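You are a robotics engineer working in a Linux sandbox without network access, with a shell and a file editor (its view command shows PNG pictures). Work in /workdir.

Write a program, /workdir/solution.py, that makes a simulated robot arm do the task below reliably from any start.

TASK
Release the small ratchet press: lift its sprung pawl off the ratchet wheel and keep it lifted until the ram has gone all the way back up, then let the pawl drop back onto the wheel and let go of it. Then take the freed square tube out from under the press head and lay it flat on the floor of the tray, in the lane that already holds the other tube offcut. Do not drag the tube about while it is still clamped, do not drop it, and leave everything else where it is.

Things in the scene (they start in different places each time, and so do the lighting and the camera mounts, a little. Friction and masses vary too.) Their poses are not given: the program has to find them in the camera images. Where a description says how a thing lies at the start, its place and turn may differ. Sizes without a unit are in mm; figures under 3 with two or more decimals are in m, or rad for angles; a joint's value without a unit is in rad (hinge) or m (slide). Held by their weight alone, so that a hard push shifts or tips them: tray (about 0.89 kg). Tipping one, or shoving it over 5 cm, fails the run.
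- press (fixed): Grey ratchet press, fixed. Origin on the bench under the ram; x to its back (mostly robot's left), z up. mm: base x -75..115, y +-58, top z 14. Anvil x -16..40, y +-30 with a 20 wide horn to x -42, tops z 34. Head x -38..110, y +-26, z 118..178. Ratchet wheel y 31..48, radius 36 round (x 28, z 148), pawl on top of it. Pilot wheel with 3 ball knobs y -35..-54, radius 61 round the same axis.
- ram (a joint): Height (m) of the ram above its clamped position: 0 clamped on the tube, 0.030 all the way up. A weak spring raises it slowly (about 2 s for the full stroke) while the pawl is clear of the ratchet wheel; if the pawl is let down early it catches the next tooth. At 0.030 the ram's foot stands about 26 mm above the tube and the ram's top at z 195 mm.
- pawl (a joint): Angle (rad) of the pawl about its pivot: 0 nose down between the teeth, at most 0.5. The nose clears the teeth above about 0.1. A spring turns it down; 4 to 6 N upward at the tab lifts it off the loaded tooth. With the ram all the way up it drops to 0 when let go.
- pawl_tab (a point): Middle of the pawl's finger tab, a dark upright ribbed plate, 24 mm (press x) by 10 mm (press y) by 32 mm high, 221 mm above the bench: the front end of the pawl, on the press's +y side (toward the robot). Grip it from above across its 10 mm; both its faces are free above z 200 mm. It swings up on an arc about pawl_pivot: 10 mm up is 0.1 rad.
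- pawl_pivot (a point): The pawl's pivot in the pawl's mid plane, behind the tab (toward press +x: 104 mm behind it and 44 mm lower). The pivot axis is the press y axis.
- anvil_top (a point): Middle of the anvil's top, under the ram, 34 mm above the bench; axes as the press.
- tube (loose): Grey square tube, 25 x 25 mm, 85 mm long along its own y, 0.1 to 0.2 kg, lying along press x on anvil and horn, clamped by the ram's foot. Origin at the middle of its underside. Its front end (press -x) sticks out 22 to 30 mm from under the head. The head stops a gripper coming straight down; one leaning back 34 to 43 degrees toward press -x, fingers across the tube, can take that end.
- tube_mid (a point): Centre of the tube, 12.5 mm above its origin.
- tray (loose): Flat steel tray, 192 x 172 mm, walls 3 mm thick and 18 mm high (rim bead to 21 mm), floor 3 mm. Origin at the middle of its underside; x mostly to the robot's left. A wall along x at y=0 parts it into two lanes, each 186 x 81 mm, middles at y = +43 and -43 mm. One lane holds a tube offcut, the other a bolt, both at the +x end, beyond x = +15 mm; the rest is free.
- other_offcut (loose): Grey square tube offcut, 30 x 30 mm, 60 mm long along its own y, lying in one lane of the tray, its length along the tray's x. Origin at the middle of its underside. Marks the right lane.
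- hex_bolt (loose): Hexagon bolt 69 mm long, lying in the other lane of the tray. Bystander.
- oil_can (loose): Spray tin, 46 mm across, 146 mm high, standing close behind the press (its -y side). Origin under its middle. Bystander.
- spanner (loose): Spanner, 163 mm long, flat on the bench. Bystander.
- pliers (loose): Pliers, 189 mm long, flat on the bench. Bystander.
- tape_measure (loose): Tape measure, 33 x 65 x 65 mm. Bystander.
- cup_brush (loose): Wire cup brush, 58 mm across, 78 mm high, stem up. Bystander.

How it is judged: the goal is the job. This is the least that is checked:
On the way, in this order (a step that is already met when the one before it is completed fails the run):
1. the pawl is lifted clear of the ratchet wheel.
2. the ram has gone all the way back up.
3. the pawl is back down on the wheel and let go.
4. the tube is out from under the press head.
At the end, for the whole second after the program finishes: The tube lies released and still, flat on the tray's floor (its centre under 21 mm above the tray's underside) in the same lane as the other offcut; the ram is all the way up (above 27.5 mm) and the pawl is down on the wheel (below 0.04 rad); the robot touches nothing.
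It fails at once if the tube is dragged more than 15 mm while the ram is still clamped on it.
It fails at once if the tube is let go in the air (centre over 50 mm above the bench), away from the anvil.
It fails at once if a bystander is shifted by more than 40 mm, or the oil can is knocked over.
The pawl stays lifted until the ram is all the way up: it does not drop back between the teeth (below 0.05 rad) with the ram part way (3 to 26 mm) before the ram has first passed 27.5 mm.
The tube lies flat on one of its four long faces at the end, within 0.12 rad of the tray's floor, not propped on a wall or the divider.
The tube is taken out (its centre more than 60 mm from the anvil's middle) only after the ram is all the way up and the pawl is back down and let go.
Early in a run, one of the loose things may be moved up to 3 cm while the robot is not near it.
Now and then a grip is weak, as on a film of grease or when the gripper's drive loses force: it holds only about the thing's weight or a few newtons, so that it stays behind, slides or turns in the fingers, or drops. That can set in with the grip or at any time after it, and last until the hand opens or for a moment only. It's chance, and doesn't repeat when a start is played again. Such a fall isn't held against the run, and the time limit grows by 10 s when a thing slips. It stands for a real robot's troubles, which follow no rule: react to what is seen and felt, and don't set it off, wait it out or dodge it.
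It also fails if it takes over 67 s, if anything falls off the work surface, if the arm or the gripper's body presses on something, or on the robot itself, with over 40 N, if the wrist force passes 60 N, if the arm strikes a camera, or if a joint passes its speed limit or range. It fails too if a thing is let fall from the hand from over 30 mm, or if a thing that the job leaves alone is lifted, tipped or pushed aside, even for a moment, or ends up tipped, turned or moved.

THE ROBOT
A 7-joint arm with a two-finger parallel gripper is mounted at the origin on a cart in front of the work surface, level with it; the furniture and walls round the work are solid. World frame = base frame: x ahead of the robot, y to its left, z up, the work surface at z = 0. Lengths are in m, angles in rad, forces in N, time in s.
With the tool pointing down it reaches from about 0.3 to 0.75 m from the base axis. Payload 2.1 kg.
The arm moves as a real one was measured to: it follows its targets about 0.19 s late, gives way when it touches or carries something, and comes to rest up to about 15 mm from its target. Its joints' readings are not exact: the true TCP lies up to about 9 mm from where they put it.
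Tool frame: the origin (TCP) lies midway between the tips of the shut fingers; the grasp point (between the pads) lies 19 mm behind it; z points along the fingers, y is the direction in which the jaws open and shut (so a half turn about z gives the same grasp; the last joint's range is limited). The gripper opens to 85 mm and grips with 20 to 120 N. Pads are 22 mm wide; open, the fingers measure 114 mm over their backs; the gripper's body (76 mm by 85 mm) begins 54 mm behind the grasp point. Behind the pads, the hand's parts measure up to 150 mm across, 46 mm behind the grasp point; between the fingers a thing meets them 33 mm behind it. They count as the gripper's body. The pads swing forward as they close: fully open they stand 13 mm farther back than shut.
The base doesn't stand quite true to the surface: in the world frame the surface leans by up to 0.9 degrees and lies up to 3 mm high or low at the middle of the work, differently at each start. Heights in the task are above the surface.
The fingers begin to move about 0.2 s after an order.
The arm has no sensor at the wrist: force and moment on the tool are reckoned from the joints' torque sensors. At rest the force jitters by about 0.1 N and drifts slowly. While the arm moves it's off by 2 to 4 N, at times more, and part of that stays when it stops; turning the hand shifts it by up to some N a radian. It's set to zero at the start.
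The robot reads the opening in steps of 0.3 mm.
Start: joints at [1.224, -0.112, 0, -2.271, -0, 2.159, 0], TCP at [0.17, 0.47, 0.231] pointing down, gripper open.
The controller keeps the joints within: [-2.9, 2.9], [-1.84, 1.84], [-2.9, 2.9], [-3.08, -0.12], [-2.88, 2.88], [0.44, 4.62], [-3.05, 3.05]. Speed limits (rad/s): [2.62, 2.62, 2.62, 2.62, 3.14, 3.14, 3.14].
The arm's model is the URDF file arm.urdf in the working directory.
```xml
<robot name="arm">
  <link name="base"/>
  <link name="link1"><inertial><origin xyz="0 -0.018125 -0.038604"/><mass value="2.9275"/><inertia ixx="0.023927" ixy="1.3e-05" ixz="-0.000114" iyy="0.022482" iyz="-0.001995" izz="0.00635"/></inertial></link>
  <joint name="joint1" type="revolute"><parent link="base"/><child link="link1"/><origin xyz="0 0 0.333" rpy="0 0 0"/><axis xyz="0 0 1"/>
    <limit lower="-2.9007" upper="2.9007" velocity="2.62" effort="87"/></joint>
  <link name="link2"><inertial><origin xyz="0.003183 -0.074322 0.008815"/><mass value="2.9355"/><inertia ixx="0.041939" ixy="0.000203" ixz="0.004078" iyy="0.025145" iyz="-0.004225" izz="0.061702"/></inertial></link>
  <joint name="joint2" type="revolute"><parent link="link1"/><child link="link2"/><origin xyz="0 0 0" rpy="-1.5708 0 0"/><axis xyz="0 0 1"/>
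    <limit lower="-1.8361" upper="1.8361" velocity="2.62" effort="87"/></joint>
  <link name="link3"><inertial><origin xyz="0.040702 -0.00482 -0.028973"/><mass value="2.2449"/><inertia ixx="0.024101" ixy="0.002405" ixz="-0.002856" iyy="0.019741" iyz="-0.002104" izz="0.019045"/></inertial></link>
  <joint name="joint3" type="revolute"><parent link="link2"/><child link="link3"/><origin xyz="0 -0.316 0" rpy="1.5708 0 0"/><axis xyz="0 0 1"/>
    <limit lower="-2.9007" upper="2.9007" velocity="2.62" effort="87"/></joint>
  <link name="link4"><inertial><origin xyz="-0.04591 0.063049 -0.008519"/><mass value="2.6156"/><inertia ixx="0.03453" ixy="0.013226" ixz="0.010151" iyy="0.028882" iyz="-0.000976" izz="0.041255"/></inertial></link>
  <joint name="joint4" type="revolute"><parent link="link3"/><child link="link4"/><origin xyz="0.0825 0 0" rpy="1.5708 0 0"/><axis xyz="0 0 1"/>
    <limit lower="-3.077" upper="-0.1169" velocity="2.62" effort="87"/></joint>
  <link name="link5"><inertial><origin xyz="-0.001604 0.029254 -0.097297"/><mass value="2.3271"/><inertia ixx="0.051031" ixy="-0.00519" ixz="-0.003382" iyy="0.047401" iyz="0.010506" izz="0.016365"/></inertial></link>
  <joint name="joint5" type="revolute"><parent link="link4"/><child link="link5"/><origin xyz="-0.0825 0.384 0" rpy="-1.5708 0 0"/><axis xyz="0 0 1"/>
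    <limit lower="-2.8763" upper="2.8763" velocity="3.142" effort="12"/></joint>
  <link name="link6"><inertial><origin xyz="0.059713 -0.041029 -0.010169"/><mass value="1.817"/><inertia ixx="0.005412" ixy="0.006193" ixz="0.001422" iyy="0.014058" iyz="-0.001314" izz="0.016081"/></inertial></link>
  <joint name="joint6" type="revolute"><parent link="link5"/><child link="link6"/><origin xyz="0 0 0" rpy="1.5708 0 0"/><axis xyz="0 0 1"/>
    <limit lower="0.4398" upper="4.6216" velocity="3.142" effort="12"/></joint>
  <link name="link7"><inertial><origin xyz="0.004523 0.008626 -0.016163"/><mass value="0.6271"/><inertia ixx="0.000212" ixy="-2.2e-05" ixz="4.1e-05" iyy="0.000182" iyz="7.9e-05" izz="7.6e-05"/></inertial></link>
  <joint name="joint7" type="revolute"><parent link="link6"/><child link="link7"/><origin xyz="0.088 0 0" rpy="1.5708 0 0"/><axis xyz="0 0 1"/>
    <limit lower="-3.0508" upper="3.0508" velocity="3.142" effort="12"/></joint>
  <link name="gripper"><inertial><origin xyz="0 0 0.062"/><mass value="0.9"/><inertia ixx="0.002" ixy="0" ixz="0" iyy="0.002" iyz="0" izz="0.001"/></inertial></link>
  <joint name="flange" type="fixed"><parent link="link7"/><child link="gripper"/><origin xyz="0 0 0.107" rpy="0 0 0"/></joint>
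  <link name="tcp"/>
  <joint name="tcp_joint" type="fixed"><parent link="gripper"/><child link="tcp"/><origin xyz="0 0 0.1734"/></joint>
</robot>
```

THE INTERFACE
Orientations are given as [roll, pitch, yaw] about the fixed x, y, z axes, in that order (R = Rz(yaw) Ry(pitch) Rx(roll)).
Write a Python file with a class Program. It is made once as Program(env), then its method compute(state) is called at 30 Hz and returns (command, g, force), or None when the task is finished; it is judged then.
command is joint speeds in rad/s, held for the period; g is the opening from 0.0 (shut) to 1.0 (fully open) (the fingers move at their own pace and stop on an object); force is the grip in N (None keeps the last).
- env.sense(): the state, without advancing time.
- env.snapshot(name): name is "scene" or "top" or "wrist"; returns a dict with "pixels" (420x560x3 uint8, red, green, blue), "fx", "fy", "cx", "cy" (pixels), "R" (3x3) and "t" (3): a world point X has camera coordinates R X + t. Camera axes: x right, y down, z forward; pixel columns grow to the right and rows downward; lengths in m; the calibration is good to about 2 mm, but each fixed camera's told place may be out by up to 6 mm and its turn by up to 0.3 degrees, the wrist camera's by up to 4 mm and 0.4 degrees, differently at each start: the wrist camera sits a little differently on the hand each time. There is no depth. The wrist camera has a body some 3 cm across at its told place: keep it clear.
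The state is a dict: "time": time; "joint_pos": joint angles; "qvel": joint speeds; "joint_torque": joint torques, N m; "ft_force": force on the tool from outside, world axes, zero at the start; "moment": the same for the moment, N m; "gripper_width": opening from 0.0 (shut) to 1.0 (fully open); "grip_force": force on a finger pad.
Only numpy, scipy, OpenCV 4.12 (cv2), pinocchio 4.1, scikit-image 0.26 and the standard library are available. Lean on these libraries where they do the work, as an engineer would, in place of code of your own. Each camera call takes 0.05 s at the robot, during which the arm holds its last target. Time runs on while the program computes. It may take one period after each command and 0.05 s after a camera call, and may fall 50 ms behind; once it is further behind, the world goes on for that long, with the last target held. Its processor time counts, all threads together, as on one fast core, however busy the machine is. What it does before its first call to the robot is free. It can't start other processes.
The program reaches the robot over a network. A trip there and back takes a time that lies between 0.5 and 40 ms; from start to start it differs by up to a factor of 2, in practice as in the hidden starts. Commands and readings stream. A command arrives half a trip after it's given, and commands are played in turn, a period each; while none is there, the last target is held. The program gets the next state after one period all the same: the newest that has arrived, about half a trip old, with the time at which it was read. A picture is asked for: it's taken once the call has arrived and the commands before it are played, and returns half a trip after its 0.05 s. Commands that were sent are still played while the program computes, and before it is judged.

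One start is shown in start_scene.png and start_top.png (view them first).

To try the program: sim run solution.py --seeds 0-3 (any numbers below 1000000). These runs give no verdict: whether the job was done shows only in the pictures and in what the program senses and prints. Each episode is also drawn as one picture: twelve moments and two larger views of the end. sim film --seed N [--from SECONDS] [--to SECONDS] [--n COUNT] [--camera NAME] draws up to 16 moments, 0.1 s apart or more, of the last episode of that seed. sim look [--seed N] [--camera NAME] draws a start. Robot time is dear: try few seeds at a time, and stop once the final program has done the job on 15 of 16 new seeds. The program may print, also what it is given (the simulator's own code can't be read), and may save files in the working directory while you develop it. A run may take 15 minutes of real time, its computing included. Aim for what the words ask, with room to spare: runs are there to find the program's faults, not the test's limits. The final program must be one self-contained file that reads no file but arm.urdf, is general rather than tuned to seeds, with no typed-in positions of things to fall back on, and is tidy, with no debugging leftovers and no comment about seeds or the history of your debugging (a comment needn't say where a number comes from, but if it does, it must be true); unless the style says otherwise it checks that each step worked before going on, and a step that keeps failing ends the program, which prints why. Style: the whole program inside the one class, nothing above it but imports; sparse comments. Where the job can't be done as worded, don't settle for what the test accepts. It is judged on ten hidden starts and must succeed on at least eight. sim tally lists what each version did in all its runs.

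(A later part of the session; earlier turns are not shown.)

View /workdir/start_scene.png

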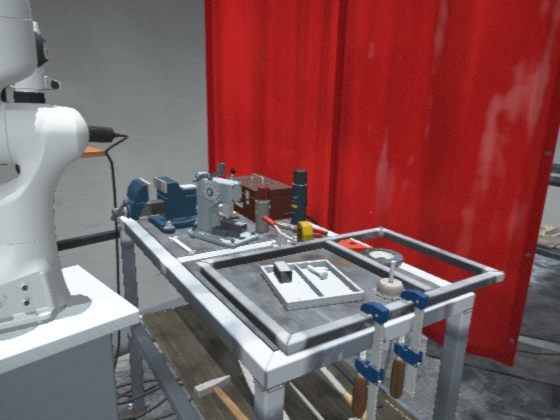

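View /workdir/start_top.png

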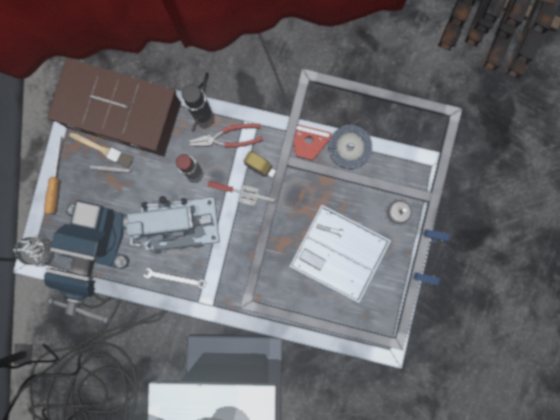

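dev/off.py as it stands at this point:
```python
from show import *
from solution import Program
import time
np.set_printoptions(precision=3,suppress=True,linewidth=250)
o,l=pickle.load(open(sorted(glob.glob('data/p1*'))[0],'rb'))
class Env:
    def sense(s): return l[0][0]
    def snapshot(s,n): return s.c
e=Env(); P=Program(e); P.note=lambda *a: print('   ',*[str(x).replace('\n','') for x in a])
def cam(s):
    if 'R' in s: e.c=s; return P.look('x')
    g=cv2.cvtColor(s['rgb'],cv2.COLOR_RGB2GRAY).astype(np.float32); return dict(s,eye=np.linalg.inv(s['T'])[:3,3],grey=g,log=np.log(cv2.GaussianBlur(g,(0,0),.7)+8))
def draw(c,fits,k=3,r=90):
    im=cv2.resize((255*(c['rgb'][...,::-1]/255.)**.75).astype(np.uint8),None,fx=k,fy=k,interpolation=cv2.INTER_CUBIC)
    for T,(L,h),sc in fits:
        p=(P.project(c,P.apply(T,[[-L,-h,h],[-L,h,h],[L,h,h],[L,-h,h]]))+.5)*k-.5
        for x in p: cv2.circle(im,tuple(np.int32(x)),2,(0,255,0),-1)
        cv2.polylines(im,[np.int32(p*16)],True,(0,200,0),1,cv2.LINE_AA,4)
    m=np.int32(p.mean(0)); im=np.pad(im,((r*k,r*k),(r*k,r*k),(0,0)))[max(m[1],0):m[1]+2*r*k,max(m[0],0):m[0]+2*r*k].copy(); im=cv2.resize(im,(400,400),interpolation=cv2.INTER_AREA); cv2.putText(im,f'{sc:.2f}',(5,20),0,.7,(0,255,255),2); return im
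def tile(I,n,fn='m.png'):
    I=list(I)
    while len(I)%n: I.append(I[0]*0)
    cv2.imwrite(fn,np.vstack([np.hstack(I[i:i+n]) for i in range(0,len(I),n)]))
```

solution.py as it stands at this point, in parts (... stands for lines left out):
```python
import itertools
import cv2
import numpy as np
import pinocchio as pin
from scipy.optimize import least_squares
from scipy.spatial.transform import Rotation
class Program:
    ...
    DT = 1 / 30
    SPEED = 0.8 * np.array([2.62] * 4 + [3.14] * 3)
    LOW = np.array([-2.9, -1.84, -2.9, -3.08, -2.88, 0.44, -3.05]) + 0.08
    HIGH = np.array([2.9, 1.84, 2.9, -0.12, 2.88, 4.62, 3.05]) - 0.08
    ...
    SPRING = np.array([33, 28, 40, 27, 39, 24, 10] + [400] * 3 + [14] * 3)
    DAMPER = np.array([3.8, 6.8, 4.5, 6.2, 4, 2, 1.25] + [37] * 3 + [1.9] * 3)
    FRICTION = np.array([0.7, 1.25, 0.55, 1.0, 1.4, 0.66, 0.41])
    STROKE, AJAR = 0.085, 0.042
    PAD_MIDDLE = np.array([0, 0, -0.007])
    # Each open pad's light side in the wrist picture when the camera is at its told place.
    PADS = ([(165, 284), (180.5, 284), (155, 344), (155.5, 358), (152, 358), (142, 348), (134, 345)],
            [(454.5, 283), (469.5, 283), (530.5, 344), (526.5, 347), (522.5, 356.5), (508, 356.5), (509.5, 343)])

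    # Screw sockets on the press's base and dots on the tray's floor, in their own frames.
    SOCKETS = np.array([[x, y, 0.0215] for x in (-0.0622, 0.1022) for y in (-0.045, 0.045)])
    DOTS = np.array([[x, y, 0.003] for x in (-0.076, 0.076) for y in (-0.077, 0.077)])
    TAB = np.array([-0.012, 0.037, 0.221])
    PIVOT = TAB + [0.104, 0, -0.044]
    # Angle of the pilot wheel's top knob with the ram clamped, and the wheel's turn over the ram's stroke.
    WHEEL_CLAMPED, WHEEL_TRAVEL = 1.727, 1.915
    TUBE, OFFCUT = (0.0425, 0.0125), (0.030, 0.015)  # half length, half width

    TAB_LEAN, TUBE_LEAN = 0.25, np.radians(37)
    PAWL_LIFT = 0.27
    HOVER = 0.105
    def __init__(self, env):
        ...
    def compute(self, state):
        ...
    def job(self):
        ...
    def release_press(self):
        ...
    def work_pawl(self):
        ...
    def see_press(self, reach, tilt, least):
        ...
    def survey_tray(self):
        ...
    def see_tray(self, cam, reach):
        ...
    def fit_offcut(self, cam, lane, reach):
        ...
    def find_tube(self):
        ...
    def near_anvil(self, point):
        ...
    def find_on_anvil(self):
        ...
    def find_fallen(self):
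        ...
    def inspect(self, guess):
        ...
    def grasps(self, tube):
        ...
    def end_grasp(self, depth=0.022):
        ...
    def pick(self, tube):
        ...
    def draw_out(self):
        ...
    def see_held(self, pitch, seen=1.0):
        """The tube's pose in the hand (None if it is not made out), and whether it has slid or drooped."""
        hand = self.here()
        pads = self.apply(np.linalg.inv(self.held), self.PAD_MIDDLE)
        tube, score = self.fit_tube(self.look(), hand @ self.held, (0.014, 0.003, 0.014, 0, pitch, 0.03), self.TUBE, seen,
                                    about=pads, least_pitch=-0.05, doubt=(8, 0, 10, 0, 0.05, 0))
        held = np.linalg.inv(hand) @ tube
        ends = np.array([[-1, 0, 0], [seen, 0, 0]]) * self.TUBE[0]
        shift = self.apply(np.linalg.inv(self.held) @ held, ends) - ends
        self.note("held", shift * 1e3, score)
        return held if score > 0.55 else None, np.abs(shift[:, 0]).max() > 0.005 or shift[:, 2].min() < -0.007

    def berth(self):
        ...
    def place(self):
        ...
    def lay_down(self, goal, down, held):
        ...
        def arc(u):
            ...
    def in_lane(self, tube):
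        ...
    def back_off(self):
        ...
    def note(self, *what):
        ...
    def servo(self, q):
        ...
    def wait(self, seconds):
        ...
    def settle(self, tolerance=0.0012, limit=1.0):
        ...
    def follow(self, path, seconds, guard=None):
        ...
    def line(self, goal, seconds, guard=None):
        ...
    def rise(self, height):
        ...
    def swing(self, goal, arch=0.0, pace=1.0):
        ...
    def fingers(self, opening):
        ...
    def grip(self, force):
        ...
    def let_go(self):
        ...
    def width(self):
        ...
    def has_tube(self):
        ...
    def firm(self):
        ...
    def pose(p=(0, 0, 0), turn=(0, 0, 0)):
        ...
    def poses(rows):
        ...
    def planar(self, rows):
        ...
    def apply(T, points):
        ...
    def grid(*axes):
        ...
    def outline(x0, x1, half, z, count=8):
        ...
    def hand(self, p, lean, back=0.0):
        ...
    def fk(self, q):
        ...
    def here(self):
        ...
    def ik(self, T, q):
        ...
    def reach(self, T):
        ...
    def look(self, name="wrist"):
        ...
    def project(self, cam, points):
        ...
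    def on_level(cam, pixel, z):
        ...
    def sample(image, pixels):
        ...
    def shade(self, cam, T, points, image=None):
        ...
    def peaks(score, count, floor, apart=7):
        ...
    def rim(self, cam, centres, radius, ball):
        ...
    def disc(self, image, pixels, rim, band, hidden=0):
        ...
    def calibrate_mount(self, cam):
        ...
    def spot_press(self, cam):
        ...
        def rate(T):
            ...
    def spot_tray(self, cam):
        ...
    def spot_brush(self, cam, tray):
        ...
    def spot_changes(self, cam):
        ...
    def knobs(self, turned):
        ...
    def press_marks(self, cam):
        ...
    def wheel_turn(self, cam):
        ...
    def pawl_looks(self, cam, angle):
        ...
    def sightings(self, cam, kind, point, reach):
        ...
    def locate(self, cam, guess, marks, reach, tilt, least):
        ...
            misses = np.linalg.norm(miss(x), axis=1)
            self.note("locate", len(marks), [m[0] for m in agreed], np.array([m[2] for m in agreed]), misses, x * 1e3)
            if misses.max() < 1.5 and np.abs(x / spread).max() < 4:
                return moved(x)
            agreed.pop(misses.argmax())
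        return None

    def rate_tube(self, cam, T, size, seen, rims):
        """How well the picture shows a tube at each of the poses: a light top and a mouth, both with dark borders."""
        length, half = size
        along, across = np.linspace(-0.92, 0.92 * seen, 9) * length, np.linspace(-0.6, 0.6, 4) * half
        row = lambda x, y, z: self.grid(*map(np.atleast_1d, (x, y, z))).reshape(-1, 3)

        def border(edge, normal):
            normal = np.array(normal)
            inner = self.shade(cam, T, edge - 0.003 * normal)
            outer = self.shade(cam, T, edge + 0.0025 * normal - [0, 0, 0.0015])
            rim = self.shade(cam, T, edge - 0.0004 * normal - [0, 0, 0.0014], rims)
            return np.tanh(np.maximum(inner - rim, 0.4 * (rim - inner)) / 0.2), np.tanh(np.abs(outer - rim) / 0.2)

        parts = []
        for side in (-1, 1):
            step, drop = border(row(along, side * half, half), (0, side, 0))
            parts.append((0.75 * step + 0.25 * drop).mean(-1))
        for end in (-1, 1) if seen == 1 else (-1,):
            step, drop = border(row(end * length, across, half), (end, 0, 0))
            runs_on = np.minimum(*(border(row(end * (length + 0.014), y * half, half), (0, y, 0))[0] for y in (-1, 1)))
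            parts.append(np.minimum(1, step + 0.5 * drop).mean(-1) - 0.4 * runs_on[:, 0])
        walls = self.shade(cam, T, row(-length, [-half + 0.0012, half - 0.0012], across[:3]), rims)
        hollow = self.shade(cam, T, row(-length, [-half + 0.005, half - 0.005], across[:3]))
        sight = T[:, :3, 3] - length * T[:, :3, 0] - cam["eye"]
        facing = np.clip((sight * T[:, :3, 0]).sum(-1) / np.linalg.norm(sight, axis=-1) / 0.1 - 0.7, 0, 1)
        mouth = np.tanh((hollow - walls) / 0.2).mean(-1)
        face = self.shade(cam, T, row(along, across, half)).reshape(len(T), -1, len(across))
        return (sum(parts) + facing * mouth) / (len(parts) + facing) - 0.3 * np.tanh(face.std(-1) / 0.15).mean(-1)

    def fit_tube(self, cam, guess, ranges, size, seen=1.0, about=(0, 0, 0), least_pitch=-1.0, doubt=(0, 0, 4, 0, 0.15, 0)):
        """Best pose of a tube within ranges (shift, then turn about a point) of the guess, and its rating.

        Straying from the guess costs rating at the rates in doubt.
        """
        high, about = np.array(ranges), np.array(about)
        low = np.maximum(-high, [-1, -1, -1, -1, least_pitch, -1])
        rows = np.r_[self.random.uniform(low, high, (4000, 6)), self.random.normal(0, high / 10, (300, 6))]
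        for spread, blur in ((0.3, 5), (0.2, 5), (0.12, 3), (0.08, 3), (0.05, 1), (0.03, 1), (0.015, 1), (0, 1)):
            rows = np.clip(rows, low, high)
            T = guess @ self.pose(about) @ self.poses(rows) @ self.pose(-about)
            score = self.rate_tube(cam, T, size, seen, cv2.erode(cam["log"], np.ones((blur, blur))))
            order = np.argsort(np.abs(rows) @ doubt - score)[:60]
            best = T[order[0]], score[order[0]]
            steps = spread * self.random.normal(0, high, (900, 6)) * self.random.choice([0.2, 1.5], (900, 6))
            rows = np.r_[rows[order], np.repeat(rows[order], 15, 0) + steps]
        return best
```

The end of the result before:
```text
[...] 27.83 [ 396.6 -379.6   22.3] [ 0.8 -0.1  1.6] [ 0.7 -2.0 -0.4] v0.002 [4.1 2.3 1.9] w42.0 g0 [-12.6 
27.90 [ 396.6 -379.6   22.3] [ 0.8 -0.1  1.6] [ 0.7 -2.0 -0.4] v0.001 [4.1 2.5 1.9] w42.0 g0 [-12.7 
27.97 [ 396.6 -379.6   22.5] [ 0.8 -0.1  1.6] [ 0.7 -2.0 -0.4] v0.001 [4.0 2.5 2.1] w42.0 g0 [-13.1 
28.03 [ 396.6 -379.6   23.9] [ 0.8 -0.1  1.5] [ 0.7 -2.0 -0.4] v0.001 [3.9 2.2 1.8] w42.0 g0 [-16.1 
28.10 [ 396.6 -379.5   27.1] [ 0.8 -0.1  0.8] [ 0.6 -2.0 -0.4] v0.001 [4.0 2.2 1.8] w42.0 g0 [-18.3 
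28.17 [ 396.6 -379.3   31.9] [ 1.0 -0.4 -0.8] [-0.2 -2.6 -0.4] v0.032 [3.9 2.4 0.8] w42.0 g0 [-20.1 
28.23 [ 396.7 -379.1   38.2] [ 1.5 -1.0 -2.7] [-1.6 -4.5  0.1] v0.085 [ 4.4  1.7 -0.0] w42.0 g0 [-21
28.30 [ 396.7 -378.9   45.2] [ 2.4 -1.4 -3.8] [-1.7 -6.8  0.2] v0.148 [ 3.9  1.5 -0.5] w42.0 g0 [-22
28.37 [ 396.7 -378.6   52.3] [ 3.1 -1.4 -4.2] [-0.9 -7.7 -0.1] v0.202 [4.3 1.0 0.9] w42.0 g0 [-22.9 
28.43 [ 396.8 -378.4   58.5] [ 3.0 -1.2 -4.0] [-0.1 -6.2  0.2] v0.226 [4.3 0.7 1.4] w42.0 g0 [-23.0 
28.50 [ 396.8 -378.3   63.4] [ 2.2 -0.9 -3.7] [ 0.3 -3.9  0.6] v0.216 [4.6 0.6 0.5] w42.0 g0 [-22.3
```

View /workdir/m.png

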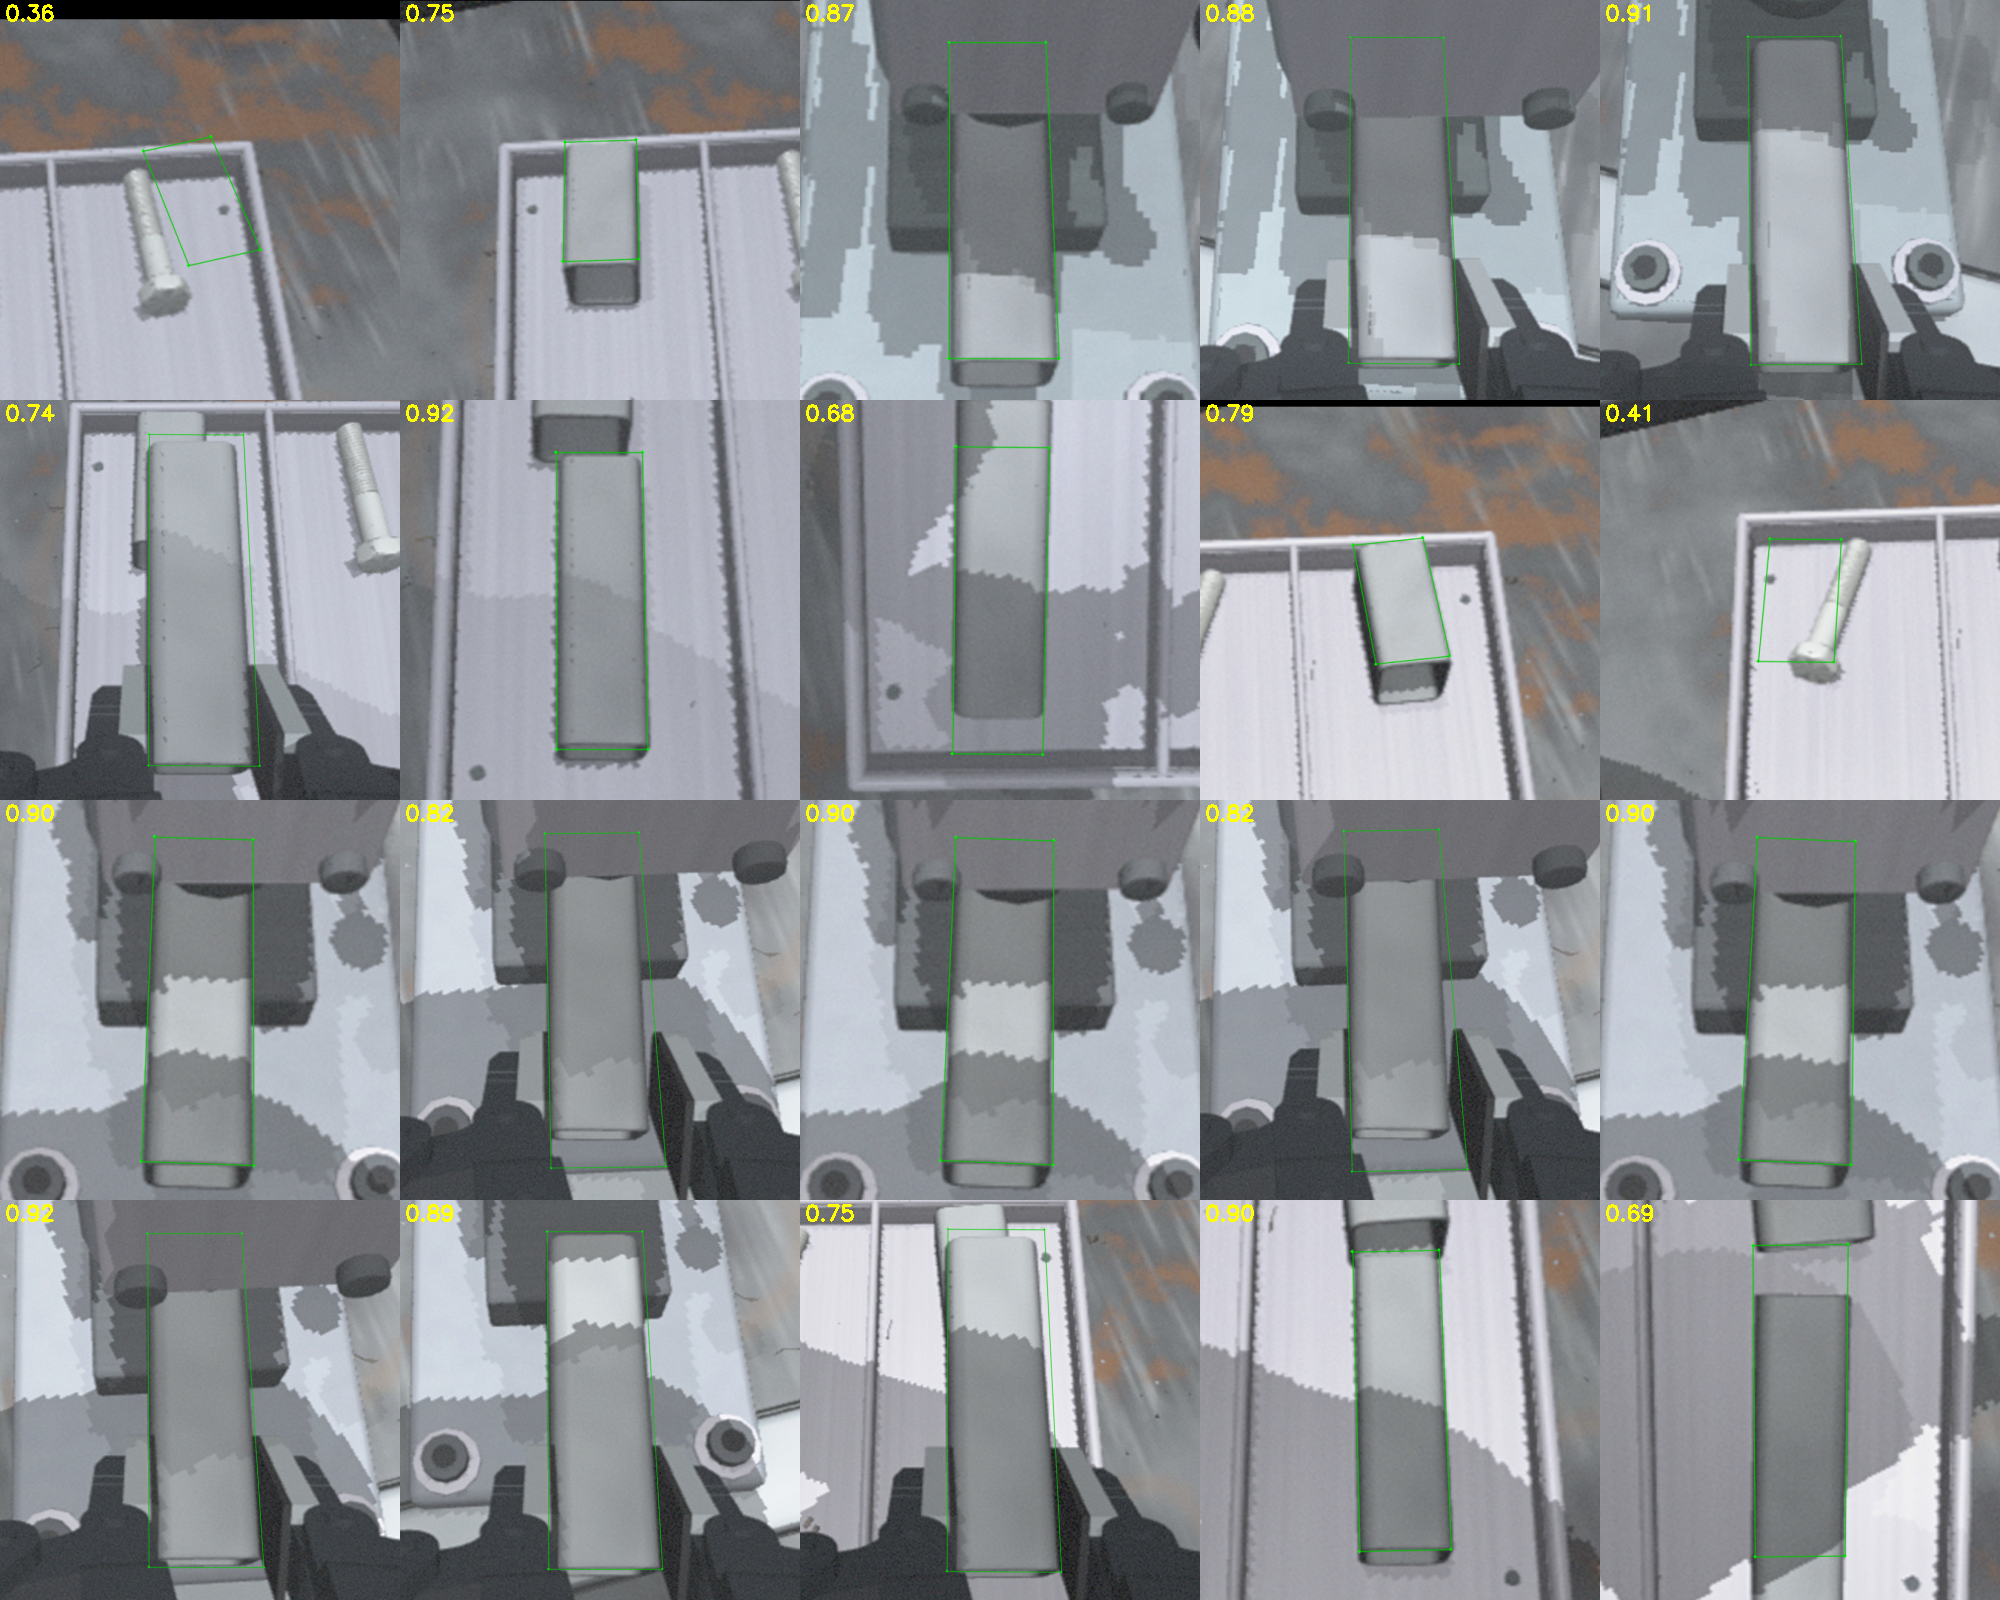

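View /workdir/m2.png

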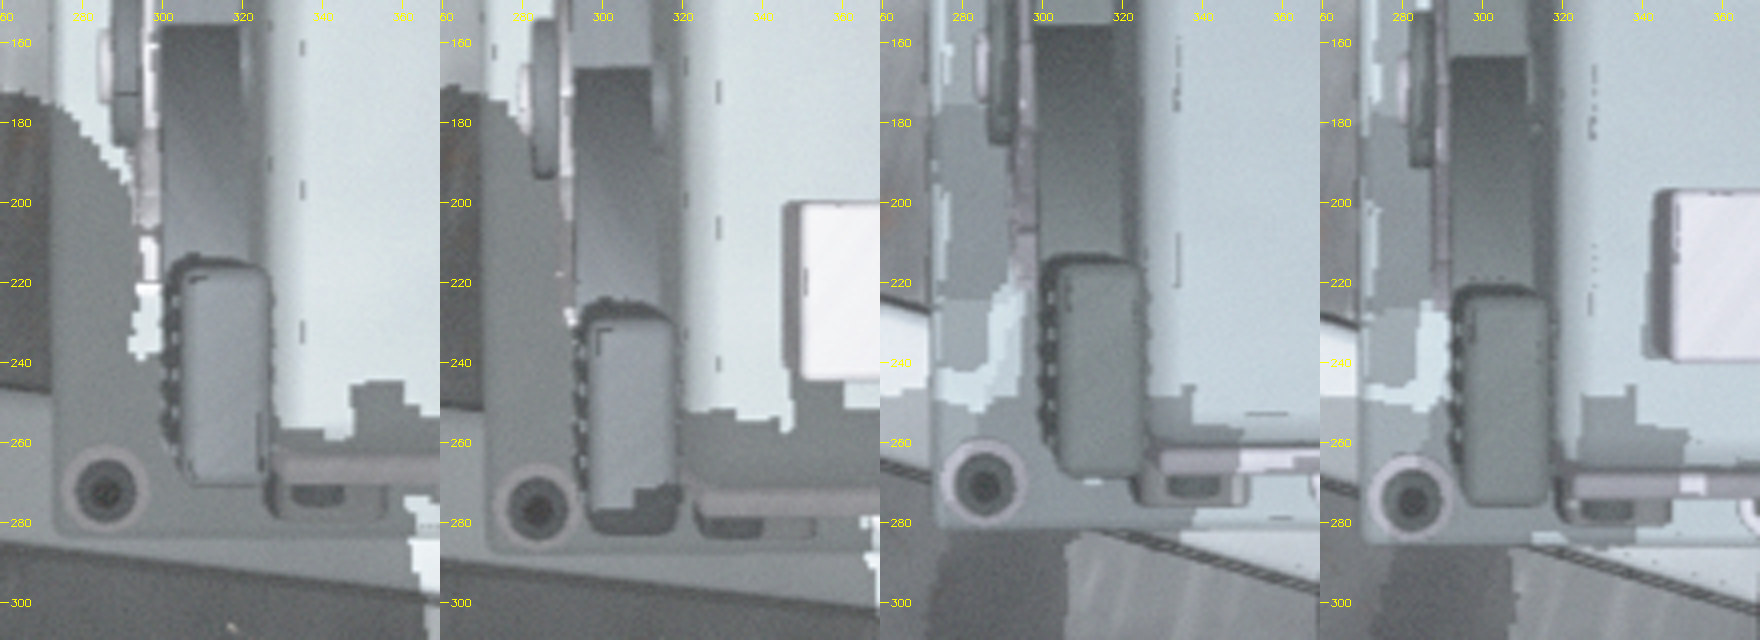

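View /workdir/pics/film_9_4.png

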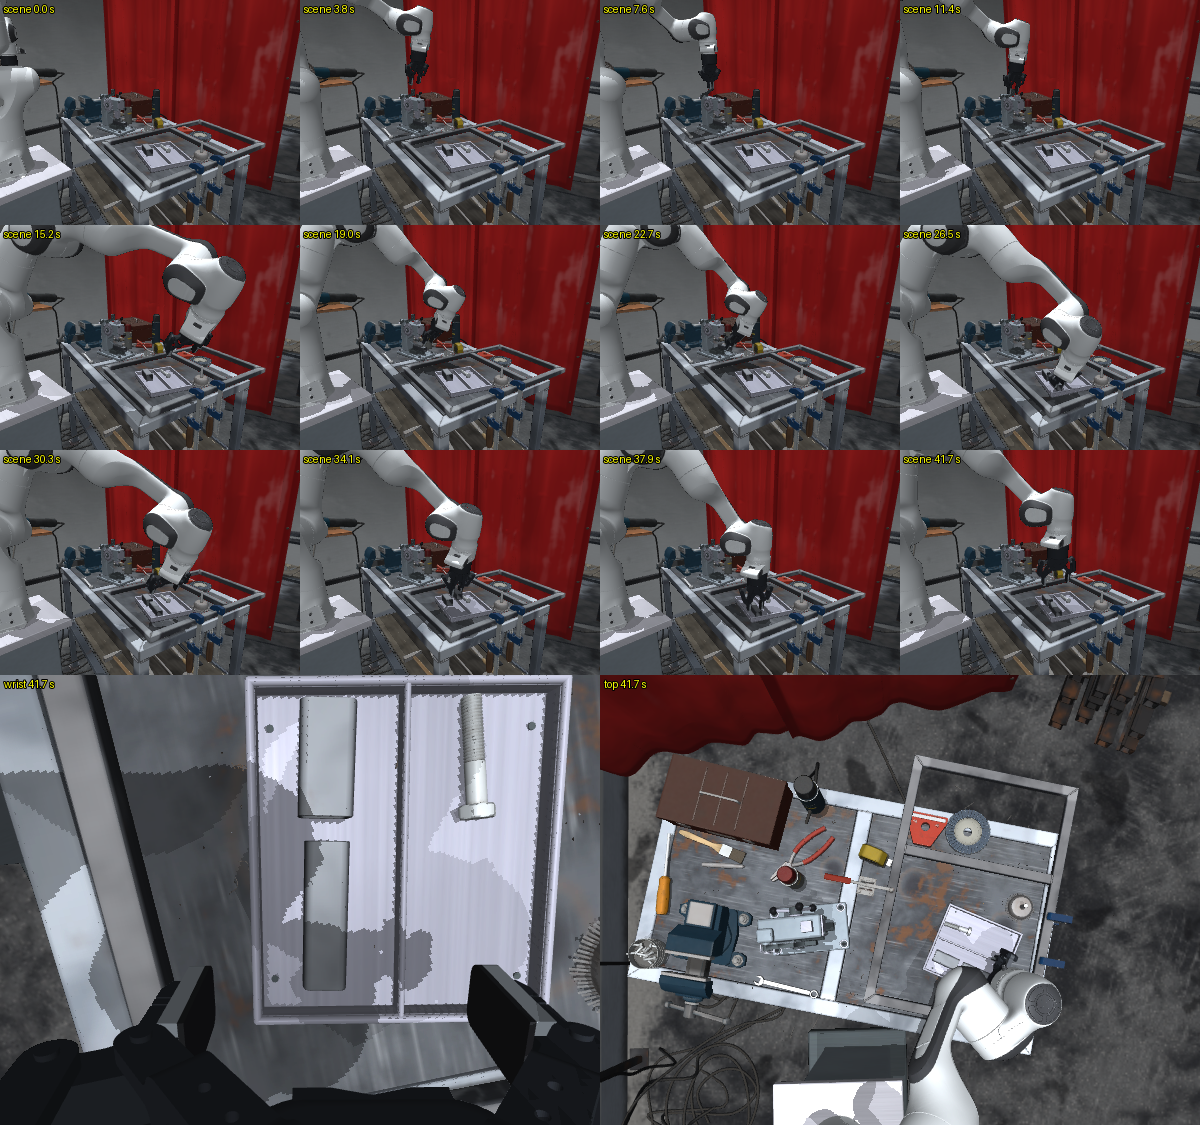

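```bash
cd /workdir; python3 - <<'E'
exec(open('dev/ed.py').read())
rep("for x in (-0.076, 0.076) for y in (-0.077, 0.077)","for x in (-0.075, 0.075) for y in (-0.076, 0.076)")
between("    def rate_tube","    def fit_tube",'''    def rate_tube(self, cam, T, size, seen, blur):
        """How well the picture shows a tube at each of the poses: a light top whose rounded sides and mouth are dark.

        The tube is in view from its near end (-1) to seen (1 is its far end). A blur over 1 is for rough poses.
        """
        length, half = size
        along, across = np.linspace(-0.9, 0.9 * seen, 8) * length, np.linspace(-0.55, 0.55, 4) * half
        darkest, slack = cv2.erode(cam["log"], np.ones((blur, blur))), 0.0002 * (blur - 1)
        at = lambda x, y, z, image=None: self.shade(cam, T, self.grid(*map(np.atleast_1d, (x, y, z)))[:, :, 0].reshape(
            -1, 3), image)

        def side(x, sign):
            face, rim = at(x, sign * (half - 0.0026 - slack), half), at(x, sign * (half - 0.0004), half - 0.0018, darkest)
            beside = at(x, sign * (half + 0.0012 + slack), half - 0.003)
            shoulder = np.tanh(np.maximum(face - rim, 0.4 * (rim - face)) / 0.3)
            return 0.75 * shoulder + 0.25 * np.tanh(np.abs(beside - rim) / 0.2)

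        parts = [side(along, sign).mean(-1) for sign in (-1, 1)]
        for end in (-1, 1) if seen == 1 else (-1,):
            face, past = (at(end * (length + d), across, half) for d in (-0.001 - 2 * slack, 0.001 + 2 * slack))
            lip = at(end * length, across, half - 0.0007, darkest)
            edge = np.tanh(np.maximum(np.abs(face - past), face - lip) / 0.2).mean(-1)
            near_end = end * (length + np.array([-0.004, 0.005, 0.01]))
            rims = np.minimum(side(near_end, -1), side(near_end, 1))
            parts.append(0.65 * edge + 0.35 * (rims[:, 0] - 0.7 * rims[:, 1:].mean(-1)))
        walls = at(-length, [-half + 0.0012, half - 0.0012], across[:3], darkest)
        mouth = np.tanh((at(-length, [-half + 0.005, half - 0.005], across[:3]) - walls) / 0.25).mean(-1)
        sight = T[:, :3, 3] - length * T[:, :3, 0] - cam["eye"]
        facing = np.clip((sight * T[:, :3, 0]).sum(-1) / np.linalg.norm(sight, axis=-1) / 0.1 - 0.7, 0, 1)
        top = at(along, across * 1.35, half).reshape(len(T), -1, len(across))
        return (sum(parts) + facing * mouth) / (len(parts) + facing) - 0.3 * np.tanh(top.std(-1) / 0.15).mean(-1)

''')
rep('''seen, cv2.erode(cam["log"], np.ones((blur, blur))))''','seen, blur)')
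rep("doubt=(8, 0, 10, 0, 0.05, 0)","doubt=(3, 0, 5, 0, 0.05, 0)")
save()
E
cat > dev/t6.py <<'E'
from off import *
I=[]; P.note=lambda *a:None
for k in map(int,sys.argv[1:]):
  S,L=load(k)
  for i,s in enumerate(S):
    for a,(T0,sc0) in s['fits']:
        c=cam(s); g=a[0]; t=time.time()
        if s['held'] is not None:
            seen=a[3]; r=[]; P.held=s['held']; P.here=lambda:s['H']; P.look=lambda:c; f=P.fit_tube
            P.fit_tube=lambda *a,**k:(r.append(f(*a,**k)),r[-1])[1]; P.see_held(.35 if s['H'][1,3]>-.15 else 1.15,seen); del P.fit_tube; T,sc=r[0]; g=s['H']@s['held']; kind='held%.1f'%seen
        else:
            kind='offcut' if a[2][0]<.04 else 'anvil' if len(a)>3 else 'free'
            if kind!='anvil' and k<4: g=P.pose((0,0,.0055))@g
            T,sc=P.fit_tube(c,g,*a[1:])
        D=np.linalg.inv(g)@T; print(len(I),k,i,kind,(D[:3,3]*1e3).round(1),'pitch %.2f yaw %.2f sc %.2f t %.2f'%(-D[2,0],D[1,0],sc,time.time()-t))
        I.append(draw(c,[(T,a[2],sc)],r=130 if s['held'] is not None else 100)); cv2.putText(I[-1],str(len(I)-1),(350,20),0,.7,(0,255,255),2); I[-1]=cv2.resize(I[-1],(330,330),interpolation=cv2.INTER_AREA)
tile(I,6)
E
OMP_NUM_THREADS=1 python3 dev/t6.py 1 3 4 | sed 's/  */ /g'; ls data
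```

View /workdir/m.png

```text
0 1 14 offcut [-2.7 -1.4 -0. ] pitch 0.00 yaw -0.05 sc 0.58 t 0.23
1 1 14 offcut [-11.3 16. 0. ] pitch 0.00 yaw -0.25 sc 0.34 t 0.22
2 1 16 anvil [7.6 3. 0. ] pitch 0.00 yaw 0.05 sc 0.71 t 0.15
3 1 17 held0.3 [ -2.7 -0.9 -14.9] pitch 0.05 yaw -0.00 sc 0.75 t 0.15
4 1 19 anvil [ 5.7 4.4 -0. ] pitch 0.00 yaw 0.06 sc 0.71 t 0.15
5 1 20 held0.3 [-0.8 -0.9 -4.7] pitch 0.05 yaw -0.00 sc 0.73 t 0.16
6 1 21 held1.0 [ 1.4 -0.5 -0.2] pitch 0.01 yaw -0.00 sc 0.74 t 0.21
7 1 22 free [ 0.7 -3.2 -2.5] pitch -0.01 yaw -0.01 sc 0.71 t 0.21
8 3 14 offcut [-16. -16. 0.] pitch -0.00 yaw 0.04 sc 0.36 t 0.19
9 3 14 offcut [1.2 1.5 0. ] pitch -0.00 yaw -0.03 sc 0.65 t 0.20
10 3 16 anvil [9.8 0.6 0. ] pitch 0.00 yaw -0.00 sc 0.72 t 0.14
11 3 17 held0.3 [ 2.5 -0.9 -6.3] pitch 0.04 yaw -0.01 sc 0.79 t 0.15
12 3 18 held1.0 [ 2.5 -0.7 -2. ] pitch 0.00 yaw -0.00 sc 0.81 t 0.19
13 3 19 held1.0 [ 3.1 -0.6 -2.6] pitch -0.02 yaw -0.00 sc 0.71 t 0.19
14 3 20 free [ 1.8 -1.5 -5.1] pitch -0.03 yaw -0.01 sc 0.78 t 0.21
15 3 21 free [-3.1 -1.3 -0.4] pitch 0.04 yaw -0.02 sc 0.55 t 0.19
16 4 14 offcut [ 3.5 0. -0. ] pitch -0.00 yaw 0.07 sc 0.66 t 0.21
17 4 14 offcut [ 6.3 14.3 -0. ] pitch -0.00 yaw -0.06 sc 0.23 t 0.20
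18 4 16 anvil [3.3 3. 0. ] pitch -0.00 yaw -0.03 sc 0.74 t 0.15
19 4 17 held0.3 [ 9.3 -0.8 -12.6] pitch 0.02 yaw -0.01 sc 0.81 t 0.15
20 4 19 anvil [4.3 2.4 0. ] pitch 0.00 yaw -0.05 sc 0.71 t 0.15
21 4 20 held0.3 [ 8.5 -0.9 -14.8] pitch 0.05 yaw -0.01 sc 0.82 t 0.16
22 4 22 anvil [ 5.3 2.1 -0. ] pitch 0.00 yaw -0.05 sc 0.73 t 0.15
23 4 23 held0.3 [ 2.9 -0.4 -4.5] pitch 0.03 yaw 0.02 sc 0.80 t 0.16
24 4 24 held1.0 [ 0.2 -1.4 -8.5] pitch 0.00 yaw 0.01 sc 0.83 t 0.20
25 4 25 held1.0 [ 2.5 -0.4 -0.8] pitch 0.04 yaw 0.01 sc 0.66 t 0.21
26 4 26 free [ 2.7 -1.7 -1.2] pitch -0.06 yaw 0.01 sc 0.70 t 0.20
27 4 27 free [-6.7 -2.6 -2.5] pitch 0.01 yaw -0.01 sc 0.59 t 0.21
ba.pk
p0_1799220190877.pkl
p0_1799220191728.pkl
p1_1799220369701.pkl
plant.npy
plantx.npy
r_1799221508263.pkl
r_1799222678137.pkl
r_1799223007508.pkl
r_1799223038471.pkl
r_1799223143170.pkl
```

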